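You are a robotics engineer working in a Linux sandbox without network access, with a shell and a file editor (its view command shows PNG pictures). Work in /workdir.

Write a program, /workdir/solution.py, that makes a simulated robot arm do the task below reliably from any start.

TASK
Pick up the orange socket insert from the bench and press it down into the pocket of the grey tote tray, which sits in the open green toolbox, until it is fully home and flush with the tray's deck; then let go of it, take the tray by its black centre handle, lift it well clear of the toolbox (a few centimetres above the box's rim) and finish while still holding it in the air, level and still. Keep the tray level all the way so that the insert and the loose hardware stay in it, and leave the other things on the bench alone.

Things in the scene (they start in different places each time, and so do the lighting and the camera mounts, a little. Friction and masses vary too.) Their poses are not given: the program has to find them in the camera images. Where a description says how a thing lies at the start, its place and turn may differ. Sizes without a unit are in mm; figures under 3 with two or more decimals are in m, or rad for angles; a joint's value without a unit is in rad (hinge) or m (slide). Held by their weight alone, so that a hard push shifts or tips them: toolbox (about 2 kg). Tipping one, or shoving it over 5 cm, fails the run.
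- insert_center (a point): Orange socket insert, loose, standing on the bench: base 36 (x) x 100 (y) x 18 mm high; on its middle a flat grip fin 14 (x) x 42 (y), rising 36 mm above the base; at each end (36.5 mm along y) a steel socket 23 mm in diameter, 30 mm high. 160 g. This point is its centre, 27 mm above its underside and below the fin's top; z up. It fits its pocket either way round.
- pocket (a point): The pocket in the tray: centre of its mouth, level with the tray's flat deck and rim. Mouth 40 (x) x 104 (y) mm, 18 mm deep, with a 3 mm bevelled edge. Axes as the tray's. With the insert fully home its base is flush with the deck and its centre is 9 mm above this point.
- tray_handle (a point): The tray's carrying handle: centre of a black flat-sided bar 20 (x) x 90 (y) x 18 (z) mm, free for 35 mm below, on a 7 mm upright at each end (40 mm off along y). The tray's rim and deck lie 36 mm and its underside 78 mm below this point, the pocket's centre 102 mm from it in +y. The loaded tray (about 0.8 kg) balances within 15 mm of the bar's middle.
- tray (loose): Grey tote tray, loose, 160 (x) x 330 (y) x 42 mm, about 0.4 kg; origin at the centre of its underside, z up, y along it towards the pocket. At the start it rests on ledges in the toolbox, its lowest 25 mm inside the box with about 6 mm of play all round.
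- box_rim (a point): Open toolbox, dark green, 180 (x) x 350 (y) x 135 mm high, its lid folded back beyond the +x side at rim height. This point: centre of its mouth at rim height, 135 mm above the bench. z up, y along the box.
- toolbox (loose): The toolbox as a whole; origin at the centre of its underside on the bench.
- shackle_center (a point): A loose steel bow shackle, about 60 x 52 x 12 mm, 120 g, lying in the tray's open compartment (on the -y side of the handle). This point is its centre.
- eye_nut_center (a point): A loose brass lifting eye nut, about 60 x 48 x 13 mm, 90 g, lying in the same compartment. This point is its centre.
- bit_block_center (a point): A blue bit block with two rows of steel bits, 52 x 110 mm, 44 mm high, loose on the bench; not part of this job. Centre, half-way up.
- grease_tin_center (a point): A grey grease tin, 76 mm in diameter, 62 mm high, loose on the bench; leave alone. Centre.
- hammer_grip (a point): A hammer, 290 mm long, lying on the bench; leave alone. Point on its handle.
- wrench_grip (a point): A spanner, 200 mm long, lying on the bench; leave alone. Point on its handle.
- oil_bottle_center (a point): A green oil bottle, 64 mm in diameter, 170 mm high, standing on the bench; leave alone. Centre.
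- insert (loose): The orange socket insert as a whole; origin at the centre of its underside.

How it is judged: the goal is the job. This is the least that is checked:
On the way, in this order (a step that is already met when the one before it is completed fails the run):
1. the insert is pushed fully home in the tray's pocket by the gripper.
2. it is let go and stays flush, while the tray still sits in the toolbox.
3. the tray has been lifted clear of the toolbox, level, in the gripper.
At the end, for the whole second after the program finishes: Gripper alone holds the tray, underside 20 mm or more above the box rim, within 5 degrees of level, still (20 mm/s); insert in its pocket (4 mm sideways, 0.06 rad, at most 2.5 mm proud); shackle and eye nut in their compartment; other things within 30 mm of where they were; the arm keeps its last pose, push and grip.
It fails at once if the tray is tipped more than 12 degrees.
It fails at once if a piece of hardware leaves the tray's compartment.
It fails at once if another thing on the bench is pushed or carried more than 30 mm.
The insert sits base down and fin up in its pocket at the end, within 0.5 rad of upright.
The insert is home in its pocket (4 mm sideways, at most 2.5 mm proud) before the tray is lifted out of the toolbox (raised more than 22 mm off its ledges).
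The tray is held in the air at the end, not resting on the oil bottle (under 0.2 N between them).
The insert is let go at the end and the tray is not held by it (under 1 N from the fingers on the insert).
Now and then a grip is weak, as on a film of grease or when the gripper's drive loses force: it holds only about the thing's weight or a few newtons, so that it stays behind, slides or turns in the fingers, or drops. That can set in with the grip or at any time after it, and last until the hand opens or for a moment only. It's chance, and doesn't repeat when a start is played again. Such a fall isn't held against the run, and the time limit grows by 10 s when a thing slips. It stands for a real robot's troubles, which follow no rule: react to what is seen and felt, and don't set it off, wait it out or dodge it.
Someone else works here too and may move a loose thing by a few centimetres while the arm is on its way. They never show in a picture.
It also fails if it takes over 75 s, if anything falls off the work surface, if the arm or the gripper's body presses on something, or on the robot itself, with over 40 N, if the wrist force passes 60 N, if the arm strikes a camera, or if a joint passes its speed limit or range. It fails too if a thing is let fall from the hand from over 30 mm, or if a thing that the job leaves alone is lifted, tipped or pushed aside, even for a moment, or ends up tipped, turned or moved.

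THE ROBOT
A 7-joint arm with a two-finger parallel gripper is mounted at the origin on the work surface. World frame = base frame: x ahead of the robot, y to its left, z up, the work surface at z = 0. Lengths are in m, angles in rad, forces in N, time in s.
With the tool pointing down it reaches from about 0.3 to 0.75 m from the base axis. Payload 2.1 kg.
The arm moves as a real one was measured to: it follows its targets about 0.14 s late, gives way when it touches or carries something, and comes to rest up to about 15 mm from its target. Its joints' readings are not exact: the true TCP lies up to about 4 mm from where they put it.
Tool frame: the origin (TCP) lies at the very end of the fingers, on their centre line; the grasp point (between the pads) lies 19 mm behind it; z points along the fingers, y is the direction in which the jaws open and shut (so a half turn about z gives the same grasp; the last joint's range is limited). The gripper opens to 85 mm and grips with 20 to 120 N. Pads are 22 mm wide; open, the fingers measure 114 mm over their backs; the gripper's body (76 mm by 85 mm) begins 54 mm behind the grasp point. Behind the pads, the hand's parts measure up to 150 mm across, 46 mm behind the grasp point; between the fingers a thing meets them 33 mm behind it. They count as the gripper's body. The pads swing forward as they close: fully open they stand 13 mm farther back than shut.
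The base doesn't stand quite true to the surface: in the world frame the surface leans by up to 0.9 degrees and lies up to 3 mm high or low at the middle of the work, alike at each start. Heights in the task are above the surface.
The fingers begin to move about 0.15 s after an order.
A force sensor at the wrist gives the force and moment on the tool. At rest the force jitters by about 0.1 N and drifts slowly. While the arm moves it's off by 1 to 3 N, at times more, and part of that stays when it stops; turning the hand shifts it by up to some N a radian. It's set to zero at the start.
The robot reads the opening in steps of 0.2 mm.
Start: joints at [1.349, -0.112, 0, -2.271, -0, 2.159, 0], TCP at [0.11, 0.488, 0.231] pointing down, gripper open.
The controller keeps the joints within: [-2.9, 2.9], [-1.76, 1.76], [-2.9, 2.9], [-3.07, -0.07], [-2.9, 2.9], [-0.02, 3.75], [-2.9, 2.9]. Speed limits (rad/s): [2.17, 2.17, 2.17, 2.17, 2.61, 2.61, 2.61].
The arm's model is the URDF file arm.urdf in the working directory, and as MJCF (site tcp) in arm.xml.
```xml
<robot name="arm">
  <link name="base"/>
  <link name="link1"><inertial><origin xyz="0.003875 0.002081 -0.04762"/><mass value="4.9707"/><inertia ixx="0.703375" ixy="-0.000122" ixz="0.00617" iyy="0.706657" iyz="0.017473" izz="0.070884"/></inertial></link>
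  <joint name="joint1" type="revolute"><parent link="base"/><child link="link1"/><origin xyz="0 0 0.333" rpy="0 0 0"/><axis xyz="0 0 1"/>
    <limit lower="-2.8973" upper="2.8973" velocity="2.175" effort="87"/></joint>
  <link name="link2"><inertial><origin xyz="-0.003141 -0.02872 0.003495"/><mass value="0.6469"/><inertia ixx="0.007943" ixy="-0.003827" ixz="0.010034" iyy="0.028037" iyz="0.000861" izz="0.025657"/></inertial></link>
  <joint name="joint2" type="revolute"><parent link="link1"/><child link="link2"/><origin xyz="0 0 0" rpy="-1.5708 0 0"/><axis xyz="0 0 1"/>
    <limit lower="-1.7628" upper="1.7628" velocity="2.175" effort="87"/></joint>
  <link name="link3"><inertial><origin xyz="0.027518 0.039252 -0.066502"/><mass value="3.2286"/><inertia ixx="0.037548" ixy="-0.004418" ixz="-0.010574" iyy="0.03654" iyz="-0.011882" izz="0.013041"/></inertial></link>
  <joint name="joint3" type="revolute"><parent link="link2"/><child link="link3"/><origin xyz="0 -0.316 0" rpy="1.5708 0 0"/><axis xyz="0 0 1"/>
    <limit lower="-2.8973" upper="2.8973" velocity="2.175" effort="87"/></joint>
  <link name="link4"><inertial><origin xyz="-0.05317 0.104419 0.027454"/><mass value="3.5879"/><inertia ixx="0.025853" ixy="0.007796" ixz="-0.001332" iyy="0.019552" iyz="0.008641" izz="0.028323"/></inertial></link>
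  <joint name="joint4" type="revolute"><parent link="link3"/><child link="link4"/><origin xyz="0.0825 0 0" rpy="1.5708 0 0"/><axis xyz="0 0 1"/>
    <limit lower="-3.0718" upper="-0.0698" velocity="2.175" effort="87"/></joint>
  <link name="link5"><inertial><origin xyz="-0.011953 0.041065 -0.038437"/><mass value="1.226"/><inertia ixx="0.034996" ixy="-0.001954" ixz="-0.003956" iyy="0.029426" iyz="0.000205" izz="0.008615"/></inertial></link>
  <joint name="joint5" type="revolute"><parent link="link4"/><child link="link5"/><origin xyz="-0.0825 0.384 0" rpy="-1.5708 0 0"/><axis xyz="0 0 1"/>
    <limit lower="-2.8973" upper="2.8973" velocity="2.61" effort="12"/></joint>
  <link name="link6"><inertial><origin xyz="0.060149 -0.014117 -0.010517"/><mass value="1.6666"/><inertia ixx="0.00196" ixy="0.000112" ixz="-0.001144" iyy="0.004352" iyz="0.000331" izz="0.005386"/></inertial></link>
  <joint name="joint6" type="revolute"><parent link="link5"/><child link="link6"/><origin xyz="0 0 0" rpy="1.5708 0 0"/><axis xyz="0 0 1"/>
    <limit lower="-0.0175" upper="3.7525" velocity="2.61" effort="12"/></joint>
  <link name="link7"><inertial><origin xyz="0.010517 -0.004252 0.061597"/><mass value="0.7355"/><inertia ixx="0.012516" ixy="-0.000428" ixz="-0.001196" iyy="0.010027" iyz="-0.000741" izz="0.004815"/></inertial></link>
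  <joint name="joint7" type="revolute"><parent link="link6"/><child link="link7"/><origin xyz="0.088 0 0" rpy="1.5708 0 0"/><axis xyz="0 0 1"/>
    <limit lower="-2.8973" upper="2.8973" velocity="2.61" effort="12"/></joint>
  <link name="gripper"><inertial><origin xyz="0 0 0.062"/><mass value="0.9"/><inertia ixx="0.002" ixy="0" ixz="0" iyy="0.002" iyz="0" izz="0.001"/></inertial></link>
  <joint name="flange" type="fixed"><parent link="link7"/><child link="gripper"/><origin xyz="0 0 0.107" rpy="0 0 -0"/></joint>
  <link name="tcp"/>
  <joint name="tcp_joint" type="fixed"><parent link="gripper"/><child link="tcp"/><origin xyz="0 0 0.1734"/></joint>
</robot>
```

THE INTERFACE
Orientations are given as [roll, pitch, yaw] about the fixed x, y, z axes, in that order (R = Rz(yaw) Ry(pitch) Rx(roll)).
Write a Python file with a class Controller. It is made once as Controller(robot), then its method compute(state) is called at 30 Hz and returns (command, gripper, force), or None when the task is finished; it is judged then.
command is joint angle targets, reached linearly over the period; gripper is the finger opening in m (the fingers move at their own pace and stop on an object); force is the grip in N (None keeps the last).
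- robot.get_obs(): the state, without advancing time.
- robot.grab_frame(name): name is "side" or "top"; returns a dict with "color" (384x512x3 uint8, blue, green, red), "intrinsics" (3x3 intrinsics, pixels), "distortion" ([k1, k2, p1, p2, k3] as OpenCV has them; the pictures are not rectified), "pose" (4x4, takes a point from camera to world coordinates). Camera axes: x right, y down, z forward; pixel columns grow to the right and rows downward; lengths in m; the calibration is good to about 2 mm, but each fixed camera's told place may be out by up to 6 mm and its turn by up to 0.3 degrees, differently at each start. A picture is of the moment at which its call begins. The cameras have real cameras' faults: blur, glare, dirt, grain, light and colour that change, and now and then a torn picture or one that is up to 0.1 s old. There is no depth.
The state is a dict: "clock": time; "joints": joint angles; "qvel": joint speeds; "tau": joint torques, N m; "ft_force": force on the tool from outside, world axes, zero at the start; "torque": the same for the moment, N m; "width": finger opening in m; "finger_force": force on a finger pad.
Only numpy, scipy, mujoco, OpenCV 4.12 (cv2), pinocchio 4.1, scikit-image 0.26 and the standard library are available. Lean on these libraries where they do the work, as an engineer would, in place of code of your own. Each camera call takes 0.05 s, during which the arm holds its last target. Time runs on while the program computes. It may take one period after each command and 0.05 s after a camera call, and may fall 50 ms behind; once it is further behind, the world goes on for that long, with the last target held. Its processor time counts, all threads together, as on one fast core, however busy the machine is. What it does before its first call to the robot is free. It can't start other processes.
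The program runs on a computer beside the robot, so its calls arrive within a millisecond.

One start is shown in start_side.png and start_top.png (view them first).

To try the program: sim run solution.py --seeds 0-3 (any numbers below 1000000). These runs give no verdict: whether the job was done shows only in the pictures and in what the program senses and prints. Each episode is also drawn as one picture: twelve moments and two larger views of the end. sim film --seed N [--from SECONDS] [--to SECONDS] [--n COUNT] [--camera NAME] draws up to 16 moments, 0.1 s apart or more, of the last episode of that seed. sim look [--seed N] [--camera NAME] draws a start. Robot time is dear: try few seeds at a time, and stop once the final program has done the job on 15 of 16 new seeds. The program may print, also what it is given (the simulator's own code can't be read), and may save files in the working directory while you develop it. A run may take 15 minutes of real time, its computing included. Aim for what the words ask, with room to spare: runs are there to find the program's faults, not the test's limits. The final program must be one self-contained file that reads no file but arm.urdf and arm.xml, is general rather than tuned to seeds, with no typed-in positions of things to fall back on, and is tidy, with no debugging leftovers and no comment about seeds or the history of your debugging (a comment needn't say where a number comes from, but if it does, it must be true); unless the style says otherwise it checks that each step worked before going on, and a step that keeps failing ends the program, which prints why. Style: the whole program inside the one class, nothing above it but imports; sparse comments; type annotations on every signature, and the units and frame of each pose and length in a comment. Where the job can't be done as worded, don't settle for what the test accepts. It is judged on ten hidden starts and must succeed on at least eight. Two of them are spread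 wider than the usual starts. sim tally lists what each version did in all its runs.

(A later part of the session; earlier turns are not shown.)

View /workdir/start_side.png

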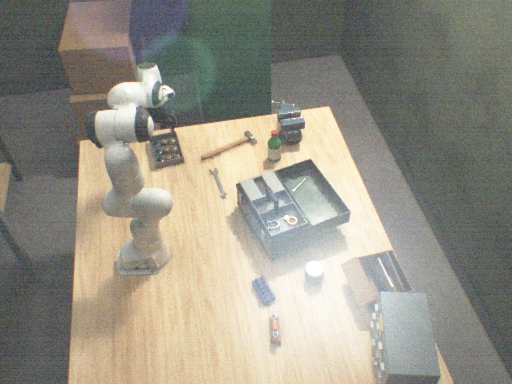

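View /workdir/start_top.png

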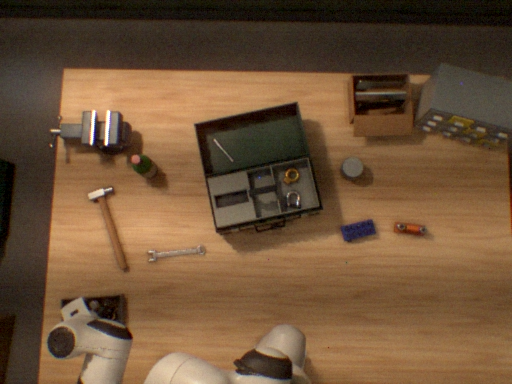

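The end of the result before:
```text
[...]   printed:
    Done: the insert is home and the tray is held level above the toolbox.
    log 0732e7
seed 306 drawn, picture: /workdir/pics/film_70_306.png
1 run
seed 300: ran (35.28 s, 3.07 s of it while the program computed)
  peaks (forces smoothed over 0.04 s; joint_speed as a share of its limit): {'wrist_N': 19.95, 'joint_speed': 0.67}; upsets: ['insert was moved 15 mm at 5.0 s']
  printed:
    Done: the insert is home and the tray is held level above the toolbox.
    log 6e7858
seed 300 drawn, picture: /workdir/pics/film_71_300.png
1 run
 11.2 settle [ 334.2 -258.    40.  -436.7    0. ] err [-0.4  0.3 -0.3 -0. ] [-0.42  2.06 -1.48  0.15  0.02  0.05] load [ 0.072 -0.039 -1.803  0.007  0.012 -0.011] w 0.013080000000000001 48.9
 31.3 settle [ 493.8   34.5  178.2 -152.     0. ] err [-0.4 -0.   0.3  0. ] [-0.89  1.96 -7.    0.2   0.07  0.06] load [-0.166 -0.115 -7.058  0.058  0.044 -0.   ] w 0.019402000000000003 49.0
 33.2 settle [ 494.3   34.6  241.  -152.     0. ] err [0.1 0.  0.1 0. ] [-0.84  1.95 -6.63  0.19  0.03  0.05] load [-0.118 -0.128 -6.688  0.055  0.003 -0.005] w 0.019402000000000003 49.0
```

```bash
cd /workdir && python -m py_compile solution.py && wc -l solution.py && cat solution.py
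```

```bash
cd /workdir && sim run solution.py --seeds 400-407
```

```text
771 solution.py
import itertools
from collections import deque
from collections.abc import Generator, Sequence
from typing import Any

import cv2
import mujoco
import numpy as np
from scipy.spatial.transform import Rotation
from skimage.feature import peak_local_max


class Controller:
    """Seats the socket insert in the tote tray, then lifts the tray out of the toolbox.

    Unless a comment says otherwise, lengths are in m, angles in rad and forces in N, and points
    and poses are in the world frame. A pose is [x, y, z, yaw, tilt], tilt being about its own
    x axis. A thing's pose is that of the centre of its underside. The hand's pose is that of the
    TCP, fingers down, with the jaws closing along the pose's x axis.
    """

    class Setback(Exception):
        """A step did not work, but may be tried again."""

    PERIOD = 1 / 30  # s
    TRIES = 4
    INSERT_SEEN, TRAY_SEEN = 0.3, 0.18  # least share of the contrast that a fit must explain

    TRAY_Z = 0.110  # m above the bench: the tray's underside on its ledges
    DECK = 0.042  # m above the tray's underside
    POCKET_DEPTH = 0.018  # m below the deck
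    POCKET = (0.0, 0.102, 0.024)  # m, tray frame: the pocket's floor
    LANDING = (-0.048, 0.102, 0.042)  # m, tray frame: clear deck beside the pocket
    HANDLE_GRIP = (0.0, -0.003, 0.056)  # m, tray frame: TCP with the pads at the usual balance point
    FIN_GRIP = 0.028  # m, insert frame: TCP height with the fin between the pads
    FIN, BAR, OPEN = 0.014, 0.020, 0.046  # m, finger openings
    HELD_BIAS = 0.002  # m, insert frame: the half-hidden insert is fitted this far too distant
    SENSOR_RISE = 0.31  # m, world z: from a held insert's underside to the point moments are about
    TRAVEL_Z = 0.255  # m, world: TCP height at which a held insert clears the handle and bottle
    LIFT = 0.075  # m, world z: puts the tray's underside 50 mm above the rim
    GRIP = 50.0  # N; a much harder grip makes the tray chatter and creep in the pads
    INSERT_WEIGHT, TRAY_WEIGHT = 1.6, 7.8  # N

    # The arm's own impedance and friction, identified from its joint torques (SI units).
    JOINT_STIFFNESS = np.diag([40.0, 30, 50, 25, 35, 25, 10])
    JOINT_DAMPING = np.diag([4.0, 6, 5, 5, 3, 2, 1])
    FLANGE_STIFFNESS = np.diag([400.0, 400, 400, 15, 15, 15])
    FLANGE_DAMPING = np.diag([37.0, 37, 37, 2, 2, 2])
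    FRICTION = np.array([0.86, 1.49, 0.7, 0.86, 0.6, 0.5, 0.39])
    SAG = 2.1  # N, weight at the flange that the arm's gravity compensation leaves out

    def __init__(self, robot: Any) -> None:
        cv2.setNumThreads(1)
        self.robot = robot
        self.model = mujoco.MjModel.from_xml_path("arm.xml")
        self.data = mujoco.MjData(self.model)
        self.tray_model, self.insert_model = self._model_tray(), self._model_insert()
        self.fringes: dict[str, dict] = {}
        self.skew = {"top": np.zeros(3), "side": np.zeros(3)}  # m, world: added to camera places
        self.state = robot.get_obs()
        self.hand = self._hand_pose(self.state["joints"])  # m, world: measured pose
        self.goal = self.hand.copy()  # m, world: reference pose
        self.parked = self.hand.copy()  # m, world: pose clear of both cameras' view of the work
        self.plan = deque([np.array(self.state["joints"])] * 3, maxlen=3)  # rad, joint references
        self.trim = np.zeros(7)  # rad, the servo's integral
        self.yielding = False
        self.push = 0.0  # N, world z: force fed forward at the TCP
        self.wrenches: deque = deque(maxlen=6)  # N and N m, world axes
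        self.tare, self.tare_yaw = np.zeros(6), self.hand[3]  # wrench at rest; rad, world: yaw it was taken at
        self.opening = 0.085  # m
        self.held: float | None = None  # m, width of the thing in the fingers
        self.rest = self.hand.copy()  # m, world: hand pose that sets the held thing down
        self.tray, self.insert = np.zeros(5), np.zeros(5)  # m, world: poses
        self.insert_side: np.ndarray | None = None  # m, world: pose as the side camera has it
        self.pressed = self.seated = self.side_doubted = False
        self.job = self._job()

    def compute(self, state: dict) -> tuple[np.ndarray, float, float] | None:
        self.state = state
        self.hand = self._hand_pose(state["joints"])
        self.wrenches.append(np.r_[state["ft_force"], state["torque"]])
        try:
            next(self.job)
        except StopIteration:
            return None
        return self._servo(), self.opening, self.GRIP

    # ---- The job ----

    def _job(self) -> Generator:
        failures = {"seat the insert": 0, "lift the tray": 0}
        while True:
            try:
                if any(failures.values()):
                    yield from self._withdraw()
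                if not self.seated:
                    self._survey()
                    if not (self.pressed and self._in_pocket(self.insert)):
                        yield from self._pick_insert()
                        yield from self._seat_insert()
                        yield from self._check_seated()
                else:
                    yield from self._check_seated()
                self.seated = True
                yield from self._lift_tray()
                print("Done: the insert is home and the tray is held level above the toolbox.")
                return
            except self.Setback as setback:
                step = "lift the tray" if self.seated else "seat the insert"
                failures[step] += 1
                if failures[step] == self.TRIES:
                    print(f"Giving up: could not {step} in {self.TRIES} tries: {setback}.")
                    return
                print(f"Trying again at {self.state['clock']:.1f} s: {setback}.")

    def _survey(self) -> None:
        """Find the tray and the insert in both cameras, with the arm parked."""
        top, side = self._look("top"), self._look("side")
        tray_top = self._find_tray(top, None)  # m, world
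        tray_side = self._find_tray(side, tray_top)  # m, world
        # The cameras' places are known only roughly: make them agree on the tray.
        self.tray = tray_top + (tray_side - tray_top) * (0.45, 0.3, 0, 0.3, 0)
        for name, view, seen in (("top", top, tray_top), ("side", side, tray_side)):
            shift = (self.tray - seen)[:3]
            self.skew[name] += shift
            view["pose"][:3, 3] += shift

        best = -np.inf
        for spotted in self._spot_insert(top, None):
            for guess in self._resting_places(top, spotted):
                above, quality = self._fit_insert(top, guess)
                beside, side_quality = self._fit_insert(side, above)
                apart = np.linalg.norm((above - beside)[:2])  # m, world
                score = quality + side_quality - 20 * apart
                if score > best and quality > self.INSERT_SEEN and self._is_upright(top, above):
                    best = score
                    agreed = side_quality > self.INSERT_SEEN and apart < 0.012
                    self.insert = above + (beside - above) * (0.45, 0.3, 0, 0.4, 0) * agreed
                    self.insert_side = beside if agreed else None
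            if best > -np.inf:
                return
        raise self.Setback("the insert is out of sight or has fallen over")

    def _resting_places(self, view: dict, spotted: np.ndarray) -> list[np.ndarray]:
        """Poses (m, world) at which an insert could stand on the sight line to a pose on the bench."""
        def at_level(level: float) -> np.ndarray:
            eye = view["pose"][:3, 3]
            return np.r_[eye + (spotted[:3] - eye) * (1 - level / eye[2]), spotted[3:]]

        x, y, _ = self._local(self.tray, at_level(self.TRAY_Z)[:3])  # m, tray frame
        if -0.09 < x < 0.27 and abs(y) < 0.175:  # dropped in the lid, a compartment, the pocket or on the deck
            return [at_level(self.TRAY_Z + z) for z in (-0.012, 0.003, self.POCKET[2], self.DECK)]
        return [spotted]

    def _pick_insert(self) -> Generator:
        self.opening, self.pressed = self.OPEN, False
        yield from self._travel(self._at(self.insert, (0, 0, 0)))
        for _ in range(self.TRIES):
            yield from self._move(self._at(self.insert, (0, 0, 0.105)))
            yield from self._settle()
            if not self._insert_moved():
                break
        else:
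            raise self.Setback("the insert keeps moving")
        yield from self._move(self._at(self.insert, (0, 0, 0.068)))
        yield from self._settle()
        if (yield from self._lower(self.insert[2] + self.FIN_GRIP, 0.04, 4.0)):
            raise self.Setback("the fingers met something on the way down to the fin")
        yield from self._grasp(self.FIN, "fin")
        yield from self._move(self._at(self.goal, (0, 0, 0.012)))
        yield from self._settle(False)
        if self._load()[2] > -0.5 * self.INSERT_WEIGHT or self._grip_is_weak():
            raise self.Setback("the fingers have no firm hold of the insert")

    def _insert_moved(self) -> bool:
        if self.insert_side is None:
            return False
        side = self._look("side")
        guesses = self.insert_side, self._spot_insert(side, self.insert_side)[0]  # m, world
        fits = [self._fit_insert(side, guess) for guess in guesses]
        seen, quality = fits[int(fits[1][1] > fits[0][1] + 0.03)]
        if quality < self.INSERT_SEEN:
            if self.side_doubted:
                return False
            self.side_doubted = True
            raise self.Setback("the insert is no longer where it was")
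        change = seen - self.insert_side  # m, world
        if np.linalg.norm(change[:2]) < 0.003 and abs(change[3]) < 0.06:
            return False
        self.insert, self.insert_side = self.insert + change, seen
        return True

    def _seat_insert(self) -> Generator:
        # Resting the insert on the deck gives the deck's height and puts the insert and the
        # pocket in one plane, where one picture gives their offset free of calibration errors.
        for _ in range(2):
            yield from self._rest_on_deck()
            self.pressed = yield from self._press_home(self._aim_at_pocket())
            if self.pressed:
                yield from self._release()
                return
            print("The insert did not reach the pocket's floor.")
            yield from self._unload()
        raise self.Setback("the insert will not go home")

    def _press_home(self, target: np.ndarray) -> Generator:
        """Take the insert from the deck to the hand pose target (m, world); True once it is home."""
        deck = self.hand[2]  # m, world: TCP height with the insert on the deck
        target[2] = deck + 0.007
        for _ in range(self.TRIES):
            yield from self._unload()
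            yield from self._move(np.r_[self.goal[:2], target[2], self.goal[3:]])
            yield from self._move(target)
            yield from self._settle()
            yield from self._lower(deck - 0.04, 0.02, 8.0)
            if deck - self.hand[2] > 0.003:
                yield from self._lower(deck - 0.04, 0.02, 20.0)
            yield from self._wait(0.25)
            depth = deck - self.hand[2]  # m below the deck
            if depth > 0.006:
                return bool(depth > self.POCKET_DEPTH - 0.001)
            # It has caught on the rim: the moment about its underside tells where.
            load, axes = self._load(), self._turn(self.hand)
            moment = (load[3:] + np.cross((0, 0, self.SENSOR_RISE), load[:3])) @ axes
            contact = np.array([-moment[1], moment[0]]) / max(load[2], 4.0)  # m, insert frame
            target[:3] -= axes[:, :2] @ np.clip(0.12 * contact, (-0.002, -0.0045), (0.002, 0.0045))
        return False

    def _rest_on_deck(self) -> Generator:
        landing = np.add(self.LANDING, (0, 0, self.FIN_GRIP))  # m, tray frame: TCP
        yield from self._travel(self._at(self.tray, landing))
        self.rest = self._at(self.tray, landing)
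        yield from self._settle()
        self.tray = self._find_tray(self._look("side"), self.tray)
        self.rest = self._at(self.tray, landing)
        yield from self._move(self._at(self.rest, (0, 0, 0.03)))
        yield from self._settle()
        if not (yield from self._lower(self.rest[2] - 0.022, 0.025, 4.0)):
            raise self.Setback("the insert did not meet the deck")
        yield from self._wait(0.15)
        if not -0.003 < self.hand[2] - self.rest[2] < 0.008 or self._grip_is_weak():
            print("The insert has shifted in the fingers: taking it afresh on the deck.")
            yield from self._release()
            yield from self._move(self._at(self.rest, (0, 0, 0.004)))
            yield from self._settle()
            yield from self._grasp(self.FIN, "fin")
        self.rest = self.hand.copy()

    def _aim_at_pocket(self) -> np.ndarray:
        """Hand pose that puts the insert, now held on the deck, over the pocket."""
        side = self._look("side")
        tray = self._find_tray(side, self.tray)
        if np.linalg.norm((tray - self.tray)[:2]) > 0.003:  # else the earlier, clearer view stands
            self.tray = tray
        guess = np.r_[self.hand[:2], self.TRAY_Z + self.DECK, self.hand[3], 0]  # m, world
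        # The insert's near end is in front of the fingers, so it is not hidden by them.
        towards = np.sign(self._local(guess, side["pose"][:3, 3])[1])
        near_end = self._world(guess, self._corners((-12, 12), (25 * towards, 50 * towards), (0, 48)))
        cv2.fillConvexPoly(side["clear"], self._outline(side, near_end), 1)
        # The jaws set its yaw. False fits lie towards the camera, so the search starts further off.
        seen, quality = self._fit_insert(side, self._at(guess, (0, -0.005 * towards, 0)), (0, 1))
        if quality < self.INSERT_SEEN:
            raise self.Setback("the insert cannot be seen upright in the fingers")
        target = self._at(self.tray, self.POCKET)  # m, world
        target[:2] += (self.hand - seen)[:2] - towards * self.HELD_BIAS * self._turn(guess)[:2, 1]
        # The jaws centre the fin, so any offset across them is the cameras' error.
        across = self._turn(self.hand)[:, 0]
        correction = across * (across @ (self.hand - seen)[:3])  # m, world
        for place in (*self.skew.values(), self.tray[:3]):
            place += correction
        return target

    def _check_seated(self) -> Generator:
        yield from self._travel(self._at(self.tray, self.POCKET))
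        yield from self._settle()
        self.seated, side = False, self._look("side")
        self.tray = self._find_tray(side, self.tray)
        seen, quality = self._fit_insert(side, self._at(self.tray, self.POCKET))
        if quality < self.INSERT_SEEN or not self._in_pocket(seen):
            raise self.Setback("the insert is not seen sitting in the pocket")

    def _in_pocket(self, insert: np.ndarray) -> bool:
        x, y, z = self._local(self.tray, insert[:3]) - self.POCKET  # m, tray frame
< truncated lines 285-540 >
...                 detail[1], detail[channel], np.eye(2, 3, dtype=np.float32), cv2.MOTION_AFFINE,
                    (cv2.TERM_CRITERIA_COUNT | cv2.TERM_CRITERIA_EPS, 8, 1e-4), None, 1)[1]
            except cv2.error:
                continue
        return warps

    @staticmethod
    def _project(view: dict, points: np.ndarray) -> np.ndarray:
        """Pixels of world points (m)."""
        local = (points - view["pose"][:3, 3]) @ view["pose"][:3, :3]
        x, y = local[..., 0] / local[..., 2], local[..., 1] / local[..., 2]
        k1, k2, p1, p2, k3 = view["distortion"]
        r2 = x * x + y * y
        gain = 1 + r2 * (k1 + r2 * (k2 + r2 * k3))
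        u = x * gain + 2 * p1 * x * y + p2 * (r2 + 2 * x * x)
        v = y * gain + 2 * p2 * x * y + p1 * (r2 + 2 * y * y)
        return np.stack([u, v], -1) @ view["intrinsics"][:2, :2].T + view["intrinsics"][:2, 2]

    def _outline(self, view: dict, points: np.ndarray) -> np.ndarray:
        """Convex outline in whole pixels of world points (m)."""
        return cv2.convexHull(np.round(self._project(view, points)).astype(np.int32))

    def _find_tray(self, view: dict, near: np.ndarray | None) -> np.ndarray:
        """Pose (m, world) of the tray on its ledges, near a pose or anywhere in front of the arm."""
        x, y = np.mgrid[-200:201:4, -200:201:4]  # mm, tray frame
        x = np.abs(x)
        shades = np.select(
            [(x > 89) | (np.abs(y) > 173), (x > 81) | (np.abs(y) > 165),
             (x < 21) & (y > 50) & (y < 154), (x < 11) & (np.abs(y) < 45), y > 38],
            [np.nan, 0.0, 0.1, 0.1, 1.0], 0.6)
        brightness = np.log(view["color"][..., 0] + 8)
        guesses = self._match(view, brightness, shades, self.TRAY_Z, self.DECK, near, np.pi)
        model, fits = self.tray_model, []
        for rough in guesses[:4 if near is None else 1]:
            starts = self._along(rough, 0.007) + ([] if near is None else [near])  # m, world
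            fits += [self._fit(view, model["resting"], model["hull"], at, [], (0, 1, 3), 1) for at in starts]
            if max(fit[1] for fit in fits) > 0.3:
                break
        pose, quality = fits[np.argmax([fit[1] for fit in fits])]
        if quality < self.TRAY_SEEN:
            raise self.Setback("the tray cannot be seen")
        # Refined on the deck alone, so that the bench's lean does not displace the pocket.
        refined, _ = self._fit(view, model["resting"], model["deck"], pose, [], (0, 1), 1)
        return refined if np.linalg.norm((refined - pose)[:2]) < 0.003 else pose

    def _spot_insert(self, view: dict, near: np.ndarray | None) -> list[np.ndarray]:
        """Likely poses (m, world) of the orange insert, near a pose or anywhere in front of the arm."""
        _, green, red = cv2.split(view["color"] + 8)
        redness = np.log(red / green)
        usual = cv2.medianBlur(np.clip(redness * 128 + 64, 0, 255).astype(np.uint8), 51)
        usual = np.maximum(usual, np.percentile(usual, 75)) / 128 - 0.5
        lit = np.minimum(1, 2 * red / np.percentile(red, 75))  # glare tints dark places red
        orange = np.clip(redness - usual, 0, 0.4) * lit**2
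        x, y = np.abs(np.mgrid[-76:77:4, -76:77:4])  # mm, insert frame
        body = (x <= 18) & (y <= 50) & (np.hypot(x, y - 36.5) > 9)
        ring = (x <= 34) & (y <= 64) & ~((x <= 22) & (y <= 54))
        template = np.select([body, ring], [1.0, 0.0], np.nan)
        level = 0.0 if near is None else near[2]
        return self._match(view, orange, template, level, 0.018, near, np.pi / 2)

    def _is_upright(self, view: dict, insert: np.ndarray) -> bool:
        """Whether grey steel sockets show at both ends of an orange fin, for a pose (m, world)."""
        tops = [(0, -0.0365, 0.048), (0, 0.0365, 0.048), (0, 0, 0.054)]  # m, insert frame
        pixels = self._project(view, self._world(insert, tops))
        colours = np.array([cv2.getRectSubPix(view["color"], (3, 3), tuple(at)).mean((0, 1)) for at in pixels])
        *sockets, fin = np.log((colours[:, 2] + 8) / (colours[:, 0] + 8))
        return bool(fin > 0.15 and max(sockets) < 0.75 * fin)

    def _match(self, view: dict, feature: np.ndarray, template: np.ndarray, level: float,
               rise: float, near: np.ndarray | None, turn: float) -> list[np.ndarray]:
        """Distinct poses at world height level, best first, for a 4 mm grid rise (m) above it."""
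        cell, middle = 0.004, len(template) // 2
        if near is None:  # m, world: search the bench in front of the arm
            centre, reach, yaws = (0.5, 0.0), (0.32, 0.65), np.arange(-turn, turn, 0.08)
        else:
            centre, reach, yaws = near[:2], (0.07, 0.07), near[3] + np.arange(-7, 8) * 0.06
        xs, ys = (c + np.arange(-r - middle * cell, r + middle * cell, cell) for c, r in zip(centre, reach))
        grid = np.stack(np.broadcast_arrays(xs[:, None], ys, level + rise), -1)
        plan = cv2.remap(feature.astype(np.float32), self._project(view, grid).astype(np.float32), None,
                         cv2.INTER_LINEAR, borderMode=cv2.BORDER_REPLICATE)
        known = np.isfinite(template)
        kernels = np.dstack([np.nan_to_num(template - np.nanmean(template)), known]) / known.sum()
        kernels, scores = kernels.astype(np.float32), []
        for yaw in yaws:
            spin = cv2.getRotationMatrix2D((middle, middle), np.degrees(yaw), 1)
            turned, area = cv2.split(cv2.warpAffine(kernels, spin, template.shape))
            mean, square = (cv2.matchTemplate(plan**power, area, cv2.TM_CCORR) for power in (1, 2))
            scores.append(cv2.matchTemplate(plan, turned, cv2.TM_CCORR) / np.sqrt(square - mean**2 + 0.02))
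        peaks = peak_local_max(np.max(scores, 0), min_distance=10, num_peaks=4, exclude_border=False)
        if not len(peaks):
            raise self.Setback("a camera's picture is blank")
        best = np.argmax(scores, 0)
        return [np.array([xs[i + middle], ys[j + middle], level, yaws[best[i, j]], 0]) for i, j in peaks]

    def _fit_insert(self, view: dict, guess: np.ndarray, free: tuple = (0, 1, 3)) -> tuple[np.ndarray, float]:
        """The insert's pose (m, world) at the guess's height, and the quality of the fit."""
        scenery = [(self.tray_model["resting"], self.tray)] if guess[2] > 0.05 else []
        sunk = abs(guess[2] - self.TRAY_Z - self.POCKET[2]) < 0.003
        faces = self.insert_model["sunk" if sunk else "free"]
        fits = [self._fit(view, faces, self.insert_model["hull"], start, scenery, free, 3)
                for start in self._along(guess, 0.005)]
        return fits[np.argmax([quality - 2 * np.linalg.norm((pose - guess)[:2]) for pose, quality in fits])]

    def _fit(self, view: dict, faces: list, hull: np.ndarray, guess: np.ndarray, scenery: list,
             free: tuple, margin: int) -> tuple[np.ndarray, float]:
        """Refine a pose's free entries by drawing the model and comparing it with the picture.

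        Face colours are solved for, so the lighting need not be known. Pixels count up to margin
        beyond the hull (m, the thing's frame). Also returns the share of the contrast, beyond
        that of the scenery, which the thing explains.
        """
        pose, eye, fine = np.array(guess, float), view["pose"][:3, 3], 4
        outline, size = self._project(view, self._world(pose, hull)), view["clear"].shape[::-1]
        low = np.clip(outline.min(0) - margin - 6, 0, size).astype(int)
        high = np.clip(outline.max(0) + margin + 7, 0, size).astype(int)
        (width, height), crop = high - low, np.s_[low[1]:high[1], low[0]:high[0]]
        if min(width, height) < 12:
            return pose, 0.0

        drawn = []
        for group, at in [(faces, pose), *scenery]:
            viewpoint = self._local(at, eye)
            for layer, name, corners, facing, anchor in group:
                if facing @ (viewpoint - corners[0]) > 0:
                    depth = -np.hypot(*(viewpoint - anchor)[:2])
                    points = corners if at is pose else self._world(at, corners)
                    drawn.append((layer, depth, len(drawn), name, points, at is pose))
        _, _, _, names, polygons, moves = zip(*sorted(drawn))
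        labels = np.unique(names, return_inverse=True)[1] + 1  # 0 is the background
        count, lengths = labels.max() + 1, [len(polygon) for polygon in polygons]
        points, moving = np.vstack(polygons), np.repeat(moves, lengths)[:, None]
        cells = (np.arange(height * fine)[:, None] // fine * width + np.arange(width * fine) // fine) * count

        def cover(at: np.ndarray, present: bool = True) -> np.ndarray:
            pixels = self._project(view, np.where(moving, self._world(at, points), points))
            pixels = np.round(((pixels - low + 0.5) * fine - 0.5) * 16).astype(np.int32)
            canvas = np.zeros(cells.shape, np.uint8)
            for polygon, label, own in zip(np.split(pixels, np.cumsum(lengths)[:-1]), labels, moves):
                if present or not own:
                    cv2.fillConvexPoly(canvas, polygon, int(label), cv2.LINE_8, 4)
            hits = np.bincount((cells + canvas).ravel(), minlength=width * height * count)
            return hits.astype(np.float32).reshape(height, width, count) / fine**2

        clear = view["clear"][crop].astype(np.float32)[..., None]
        nearby = cv2.GaussianBlur(clear, (0, 0), 3)[..., None] + 1e-6

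        def detail(image: np.ndarray, blur: float) -> np.ndarray:
            image = cv2.GaussianBlur(image, (0, 0), blur)
            return (image - 0.9 * cv2.GaussianBlur(image * clear, (0, 0), 3) / nearby).reshape(width * height, -1)

        target, weight = detail(view["color"][crop], 0.1), np.ones(width * height)
        arc = 0.001 / np.abs(hull).max()  # rad that move the thing's end by 1 mm
        steps = np.diag([0.001, 0.001, 0.001, arc, arc])[list(free)]
        for iteration in range(14):
            mask = np.zeros((height, width), np.uint8)
            outline = self._outline(view, self._world(pose, hull)) - low.astype(np.int32)
            cv2.polylines(cv2.fillConvexPoly(mask, outline, 1), [outline], True, 1, 2 * margin + 1)
            use = (mask * view["clear"][crop]).ravel() > 0
            if use.sum() < 100:
                return pose, 0.0
            basis = detail(cover(pose), 0.7)
            weighted = basis[use].T * weight[use]
            normal = weighted @ basis[use] + 0.01 * np.eye(count)
            colours = np.linalg.solve(normal, weighted @ target[use] + 0.01 * view["color"][crop].mean((0, 1)))
            error = target - basis @ colours
            # Whitening plays down shadows and wood grain, which change brightness but not hue.
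            spread = np.cov(error[use].T, aweights=weight[use])
            whiten = np.linalg.cholesky(np.linalg.inv(spread + (0.01 * np.trace(spread) + 0.1) * np.eye(3)))
            error, colours = error @ whiten, (colours @ whiten).astype(np.float32)
            weight = 1 / (1 + (error**2).sum(1) / 6)
            root = np.sqrt(weight[use, None])
            slopes = np.hstack([detail((cover(pose + step) - cover(pose - step)) @ colours / 2, 0.7)[use]
                                for step in steps])
            slopes -= basis[use] @ np.linalg.solve(normal, weighted @ slopes)  # the part colours can't mimic
            slopes = (slopes * root).reshape(-1, len(steps), 3).transpose(0, 2, 1).reshape(-1, len(steps))
            change = np.linalg.lstsq(slopes, (error[use] * root).ravel(), rcond=None)[0]
            pose += np.clip(1.2 * change, -3, 3) @ steps
            if iteration > 1 and np.abs(change).max() < 0.1:
                break
        without = detail(cover(pose, False), 0.7)[use]
        contrast = (target[use] - without @ np.linalg.lstsq(without, target[use], rcond=1e-3)[0]) @ whiten
        return pose, float(1 - np.log1p((error[use]**2).sum(1) / 6).sum() / np.log1p((contrast**2).sum(1) / 6).sum())

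    # ---- Shapes: sizes in mm in the thing's own frame, faces in m; higher layers hide lower ----

    @staticmethod
    def _corners(x: tuple, y: tuple, z: tuple) -> np.ndarray:
        return np.array(list(itertools.product(x, y, z))) / 1000

    @staticmethod
    def _prism(layer: int, name: str, outline: np.ndarray, z: tuple, top_layer: int = 0) -> list:
        lower, upper = (np.c_[outline, np.full(len(outline), level)] / 1000 for level in z)
        faces = [(top_layer or layer, name, upper, np.array([0, 0, 1]), upper.mean(0))]
        for i in range(len(outline) if z[1] > z[0] else 0):
            side = np.array([lower[i - 1], lower[i], upper[i], upper[i - 1]])
            normal = np.cross(side[1] - side[0], (0, 0, 1))
            faces.append((layer, f"{name} {4 * i // len(outline)}", side, normal, upper.mean(0)))
        return faces

    def _block(self, layer: int, name: str, x: tuple, y: tuple, z: tuple, top_layer: int = 0) -> list:
        outline = np.array([(x[0], y[0]), (x[1], y[0]), (x[1], y[1]), (x[0], y[1])])
        return self._prism(layer, name, outline, z, top_layer)

    def _model_tray(self) -> dict:
        box = self._block(0, "lid", (90, 270), (-175, 175), (-15, 25))
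        box += self._block(1, "box", (-90, 90), (-175, 175), (-110, 25))
        tray = self._block(2, "floor", (-80, 80), (-165, -40), (3, 3))
        tray += self._block(2, "well", (-80, 80), (-40, 38), (3, 3))
        for x, y in (((-80, 80), (38, 165)), ((-80, 80), (-41.5, -38.5)),
                     ((-80, -77), (-165, 38)), ((77, 80), (-165, 38))):
            tray += self._block(3, "tray", x, y, (3, 42), 6)
        tray += self._block(4, "tray", (-80, 80), (-165, -162), (3, 42), 6)
        tray += self._block(7, "pocket", (-20, 20), (50, 154), (42, 42))
        for y in ((36.5, 43.5), (-43.5, -36.5)):
            tray += self._block(9, "handle", (-8, 8), y, (42, 69))
        tray += self._block(10, "handle", (-10, 10), (-45, 45), (69, 87))
        rim = []
        for x, y in (((-90, -80), (-175, 175)), ((80, 90), (-175, 175)), ((-90, 90), (-175, -165))):
            rim += self._block(5, "box", x, y, (25, 25))
        return {"box": box, "tray": tray, "resting": box + rim + tray,
                "hull": self._corners((-80, 80), (-165, 165), (42,)),
                "deck": self._corners((-80, 80), (30, 165), (42,))}

    def _model_insert(self) -> dict:
        upper = self._block(9, "fin", (-7, 7), (-21, 21), (18, 54))
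        angles = np.arange(12) * np.pi / 6
        circle = np.c_[np.cos(angles), np.sin(angles)]
        for y in (-36.5, 36.5):
            upper += self._prism(9, "socket", 11.5 * circle + (0, y), (18, 48))
            upper += self._prism(9, "bore", 7 * circle + (0, y), (48, 48))
        return {"free": self._block(8, "base", (-18, 18), (-50, 50), (0, 18)) + upper,
                "sunk": self._block(8, "base", (-18, 18), (-50, 50), (18, 18)) + upper,
                "hull": self._corners((-18, 18), (-50, 50), (0, 48))}
```

```text
seed 400: ran (47.68 s, 3.71 s of it while the program computed)
  peaks (forces smoothed over 0.04 s; joint_speed as a share of its limit): {'wrist_N': 20.21, 'joint_speed': 0.6}
  printed:
    Trying again at 31.6 s: the grip on the handle has gone weak.
    Done: the insert is home and the tray is held level above the toolbox.
seed 401: ran (36.27 s, 3.85 s of it while the program computed)
  peaks (forces smoothed over 0.04 s; joint_speed as a share of its limit): {'wrist_N': 21.23, 'joint_speed': 0.61}; upsets: ['insert was moved 19 mm at 5.1 s']
  printed:
    Done: the insert is home and the tray is held level above the toolbox.
seed 402: ran (43.4 s, 5.12 s of it while the program computed)
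  peaks (forces smoothed over 0.04 s; joint_speed as a share of its limit): {'wrist_N': 19.62, 'joint_speed': 0.58}; upsets: ['insert was moved 20 mm at 3.7 s']
  printed:
    Trying again at 25.1 s: the insert is not seen sitting in the pocket.
    Done: the insert is home and the tray is held level above the toolbox.
seed 403: ran (46.23 s, 5.42 s of it while the program computed)
  peaks (forces smoothed over 0.04 s; joint_speed as a share of its limit): {'wrist_N': 19.99, 'joint_speed': 0.58}; upsets: ['insert was moved 28 mm at 5.5 s']
  printed:
    Trying again at 28.0 s: the insert is not seen sitting in the pocket.
    Done: the insert is home and the tray is held level above the toolbox.
seed 404: ran (36.85 s, 3.2 s of it while the program computed)
  peaks (forces smoothed over 0.04 s; joint_speed as a share of its limit): {'wrist_N': 22.01, 'joint_speed': 0.68}; upsets: ['insert was moved 27 mm at 5.1 s']
  printed:
    Done: the insert is home and the tray is held level above the toolbox.
seed 405: ran (33.53 s, 3.07 s of it while the program computed)
  peaks (forces smoothed over 0.04 s; joint_speed as a share of its limit): {'wrist_N': 20.38, 'joint_speed': 0.59}
  printed:
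    Done: the insert is home and the tray is held level above the toolbox.
seed 406: ran (35.63 s, 3.07 s of it while the program computed)
  peaks (forces smoothed over 0.04 s; joint_speed as a share of its limit): {'wrist_N': 19.41, 'joint_speed': 0.6}
  printed:
    Done: the insert is home and the tray is held level above the toolbox.
seed 407: ran (34.71 s, 3.11 s of it while the program computed)
  peaks (forces smoothed over 0.04 s; joint_speed as a share of its limit): {'wrist_N': 19.94, 'joint_speed': 0.62}
  printed:
    Done: the insert is home and the tray is held level above the toolbox.
seed 400 drawn, picture: /workdir/pics/film_79_400.png
seed 401 drawn, picture: /workdir/pics/film_79_401.png
seed 402 drawn, picture: /workdir/pics/film_79_402.png
seed 403 drawn, picture: /workdir/pics/film_79_403.png
seed 404 drawn, picture: /workdir/pics/film_79_404.png
seed 405 drawn, picture: /workdir/pics/film_79_405.png
seed 406 drawn, picture: /workdir/pics/film_79_406.png
seed 407 drawn, picture: /workdir/pics/film_79_407.png
8 run
```

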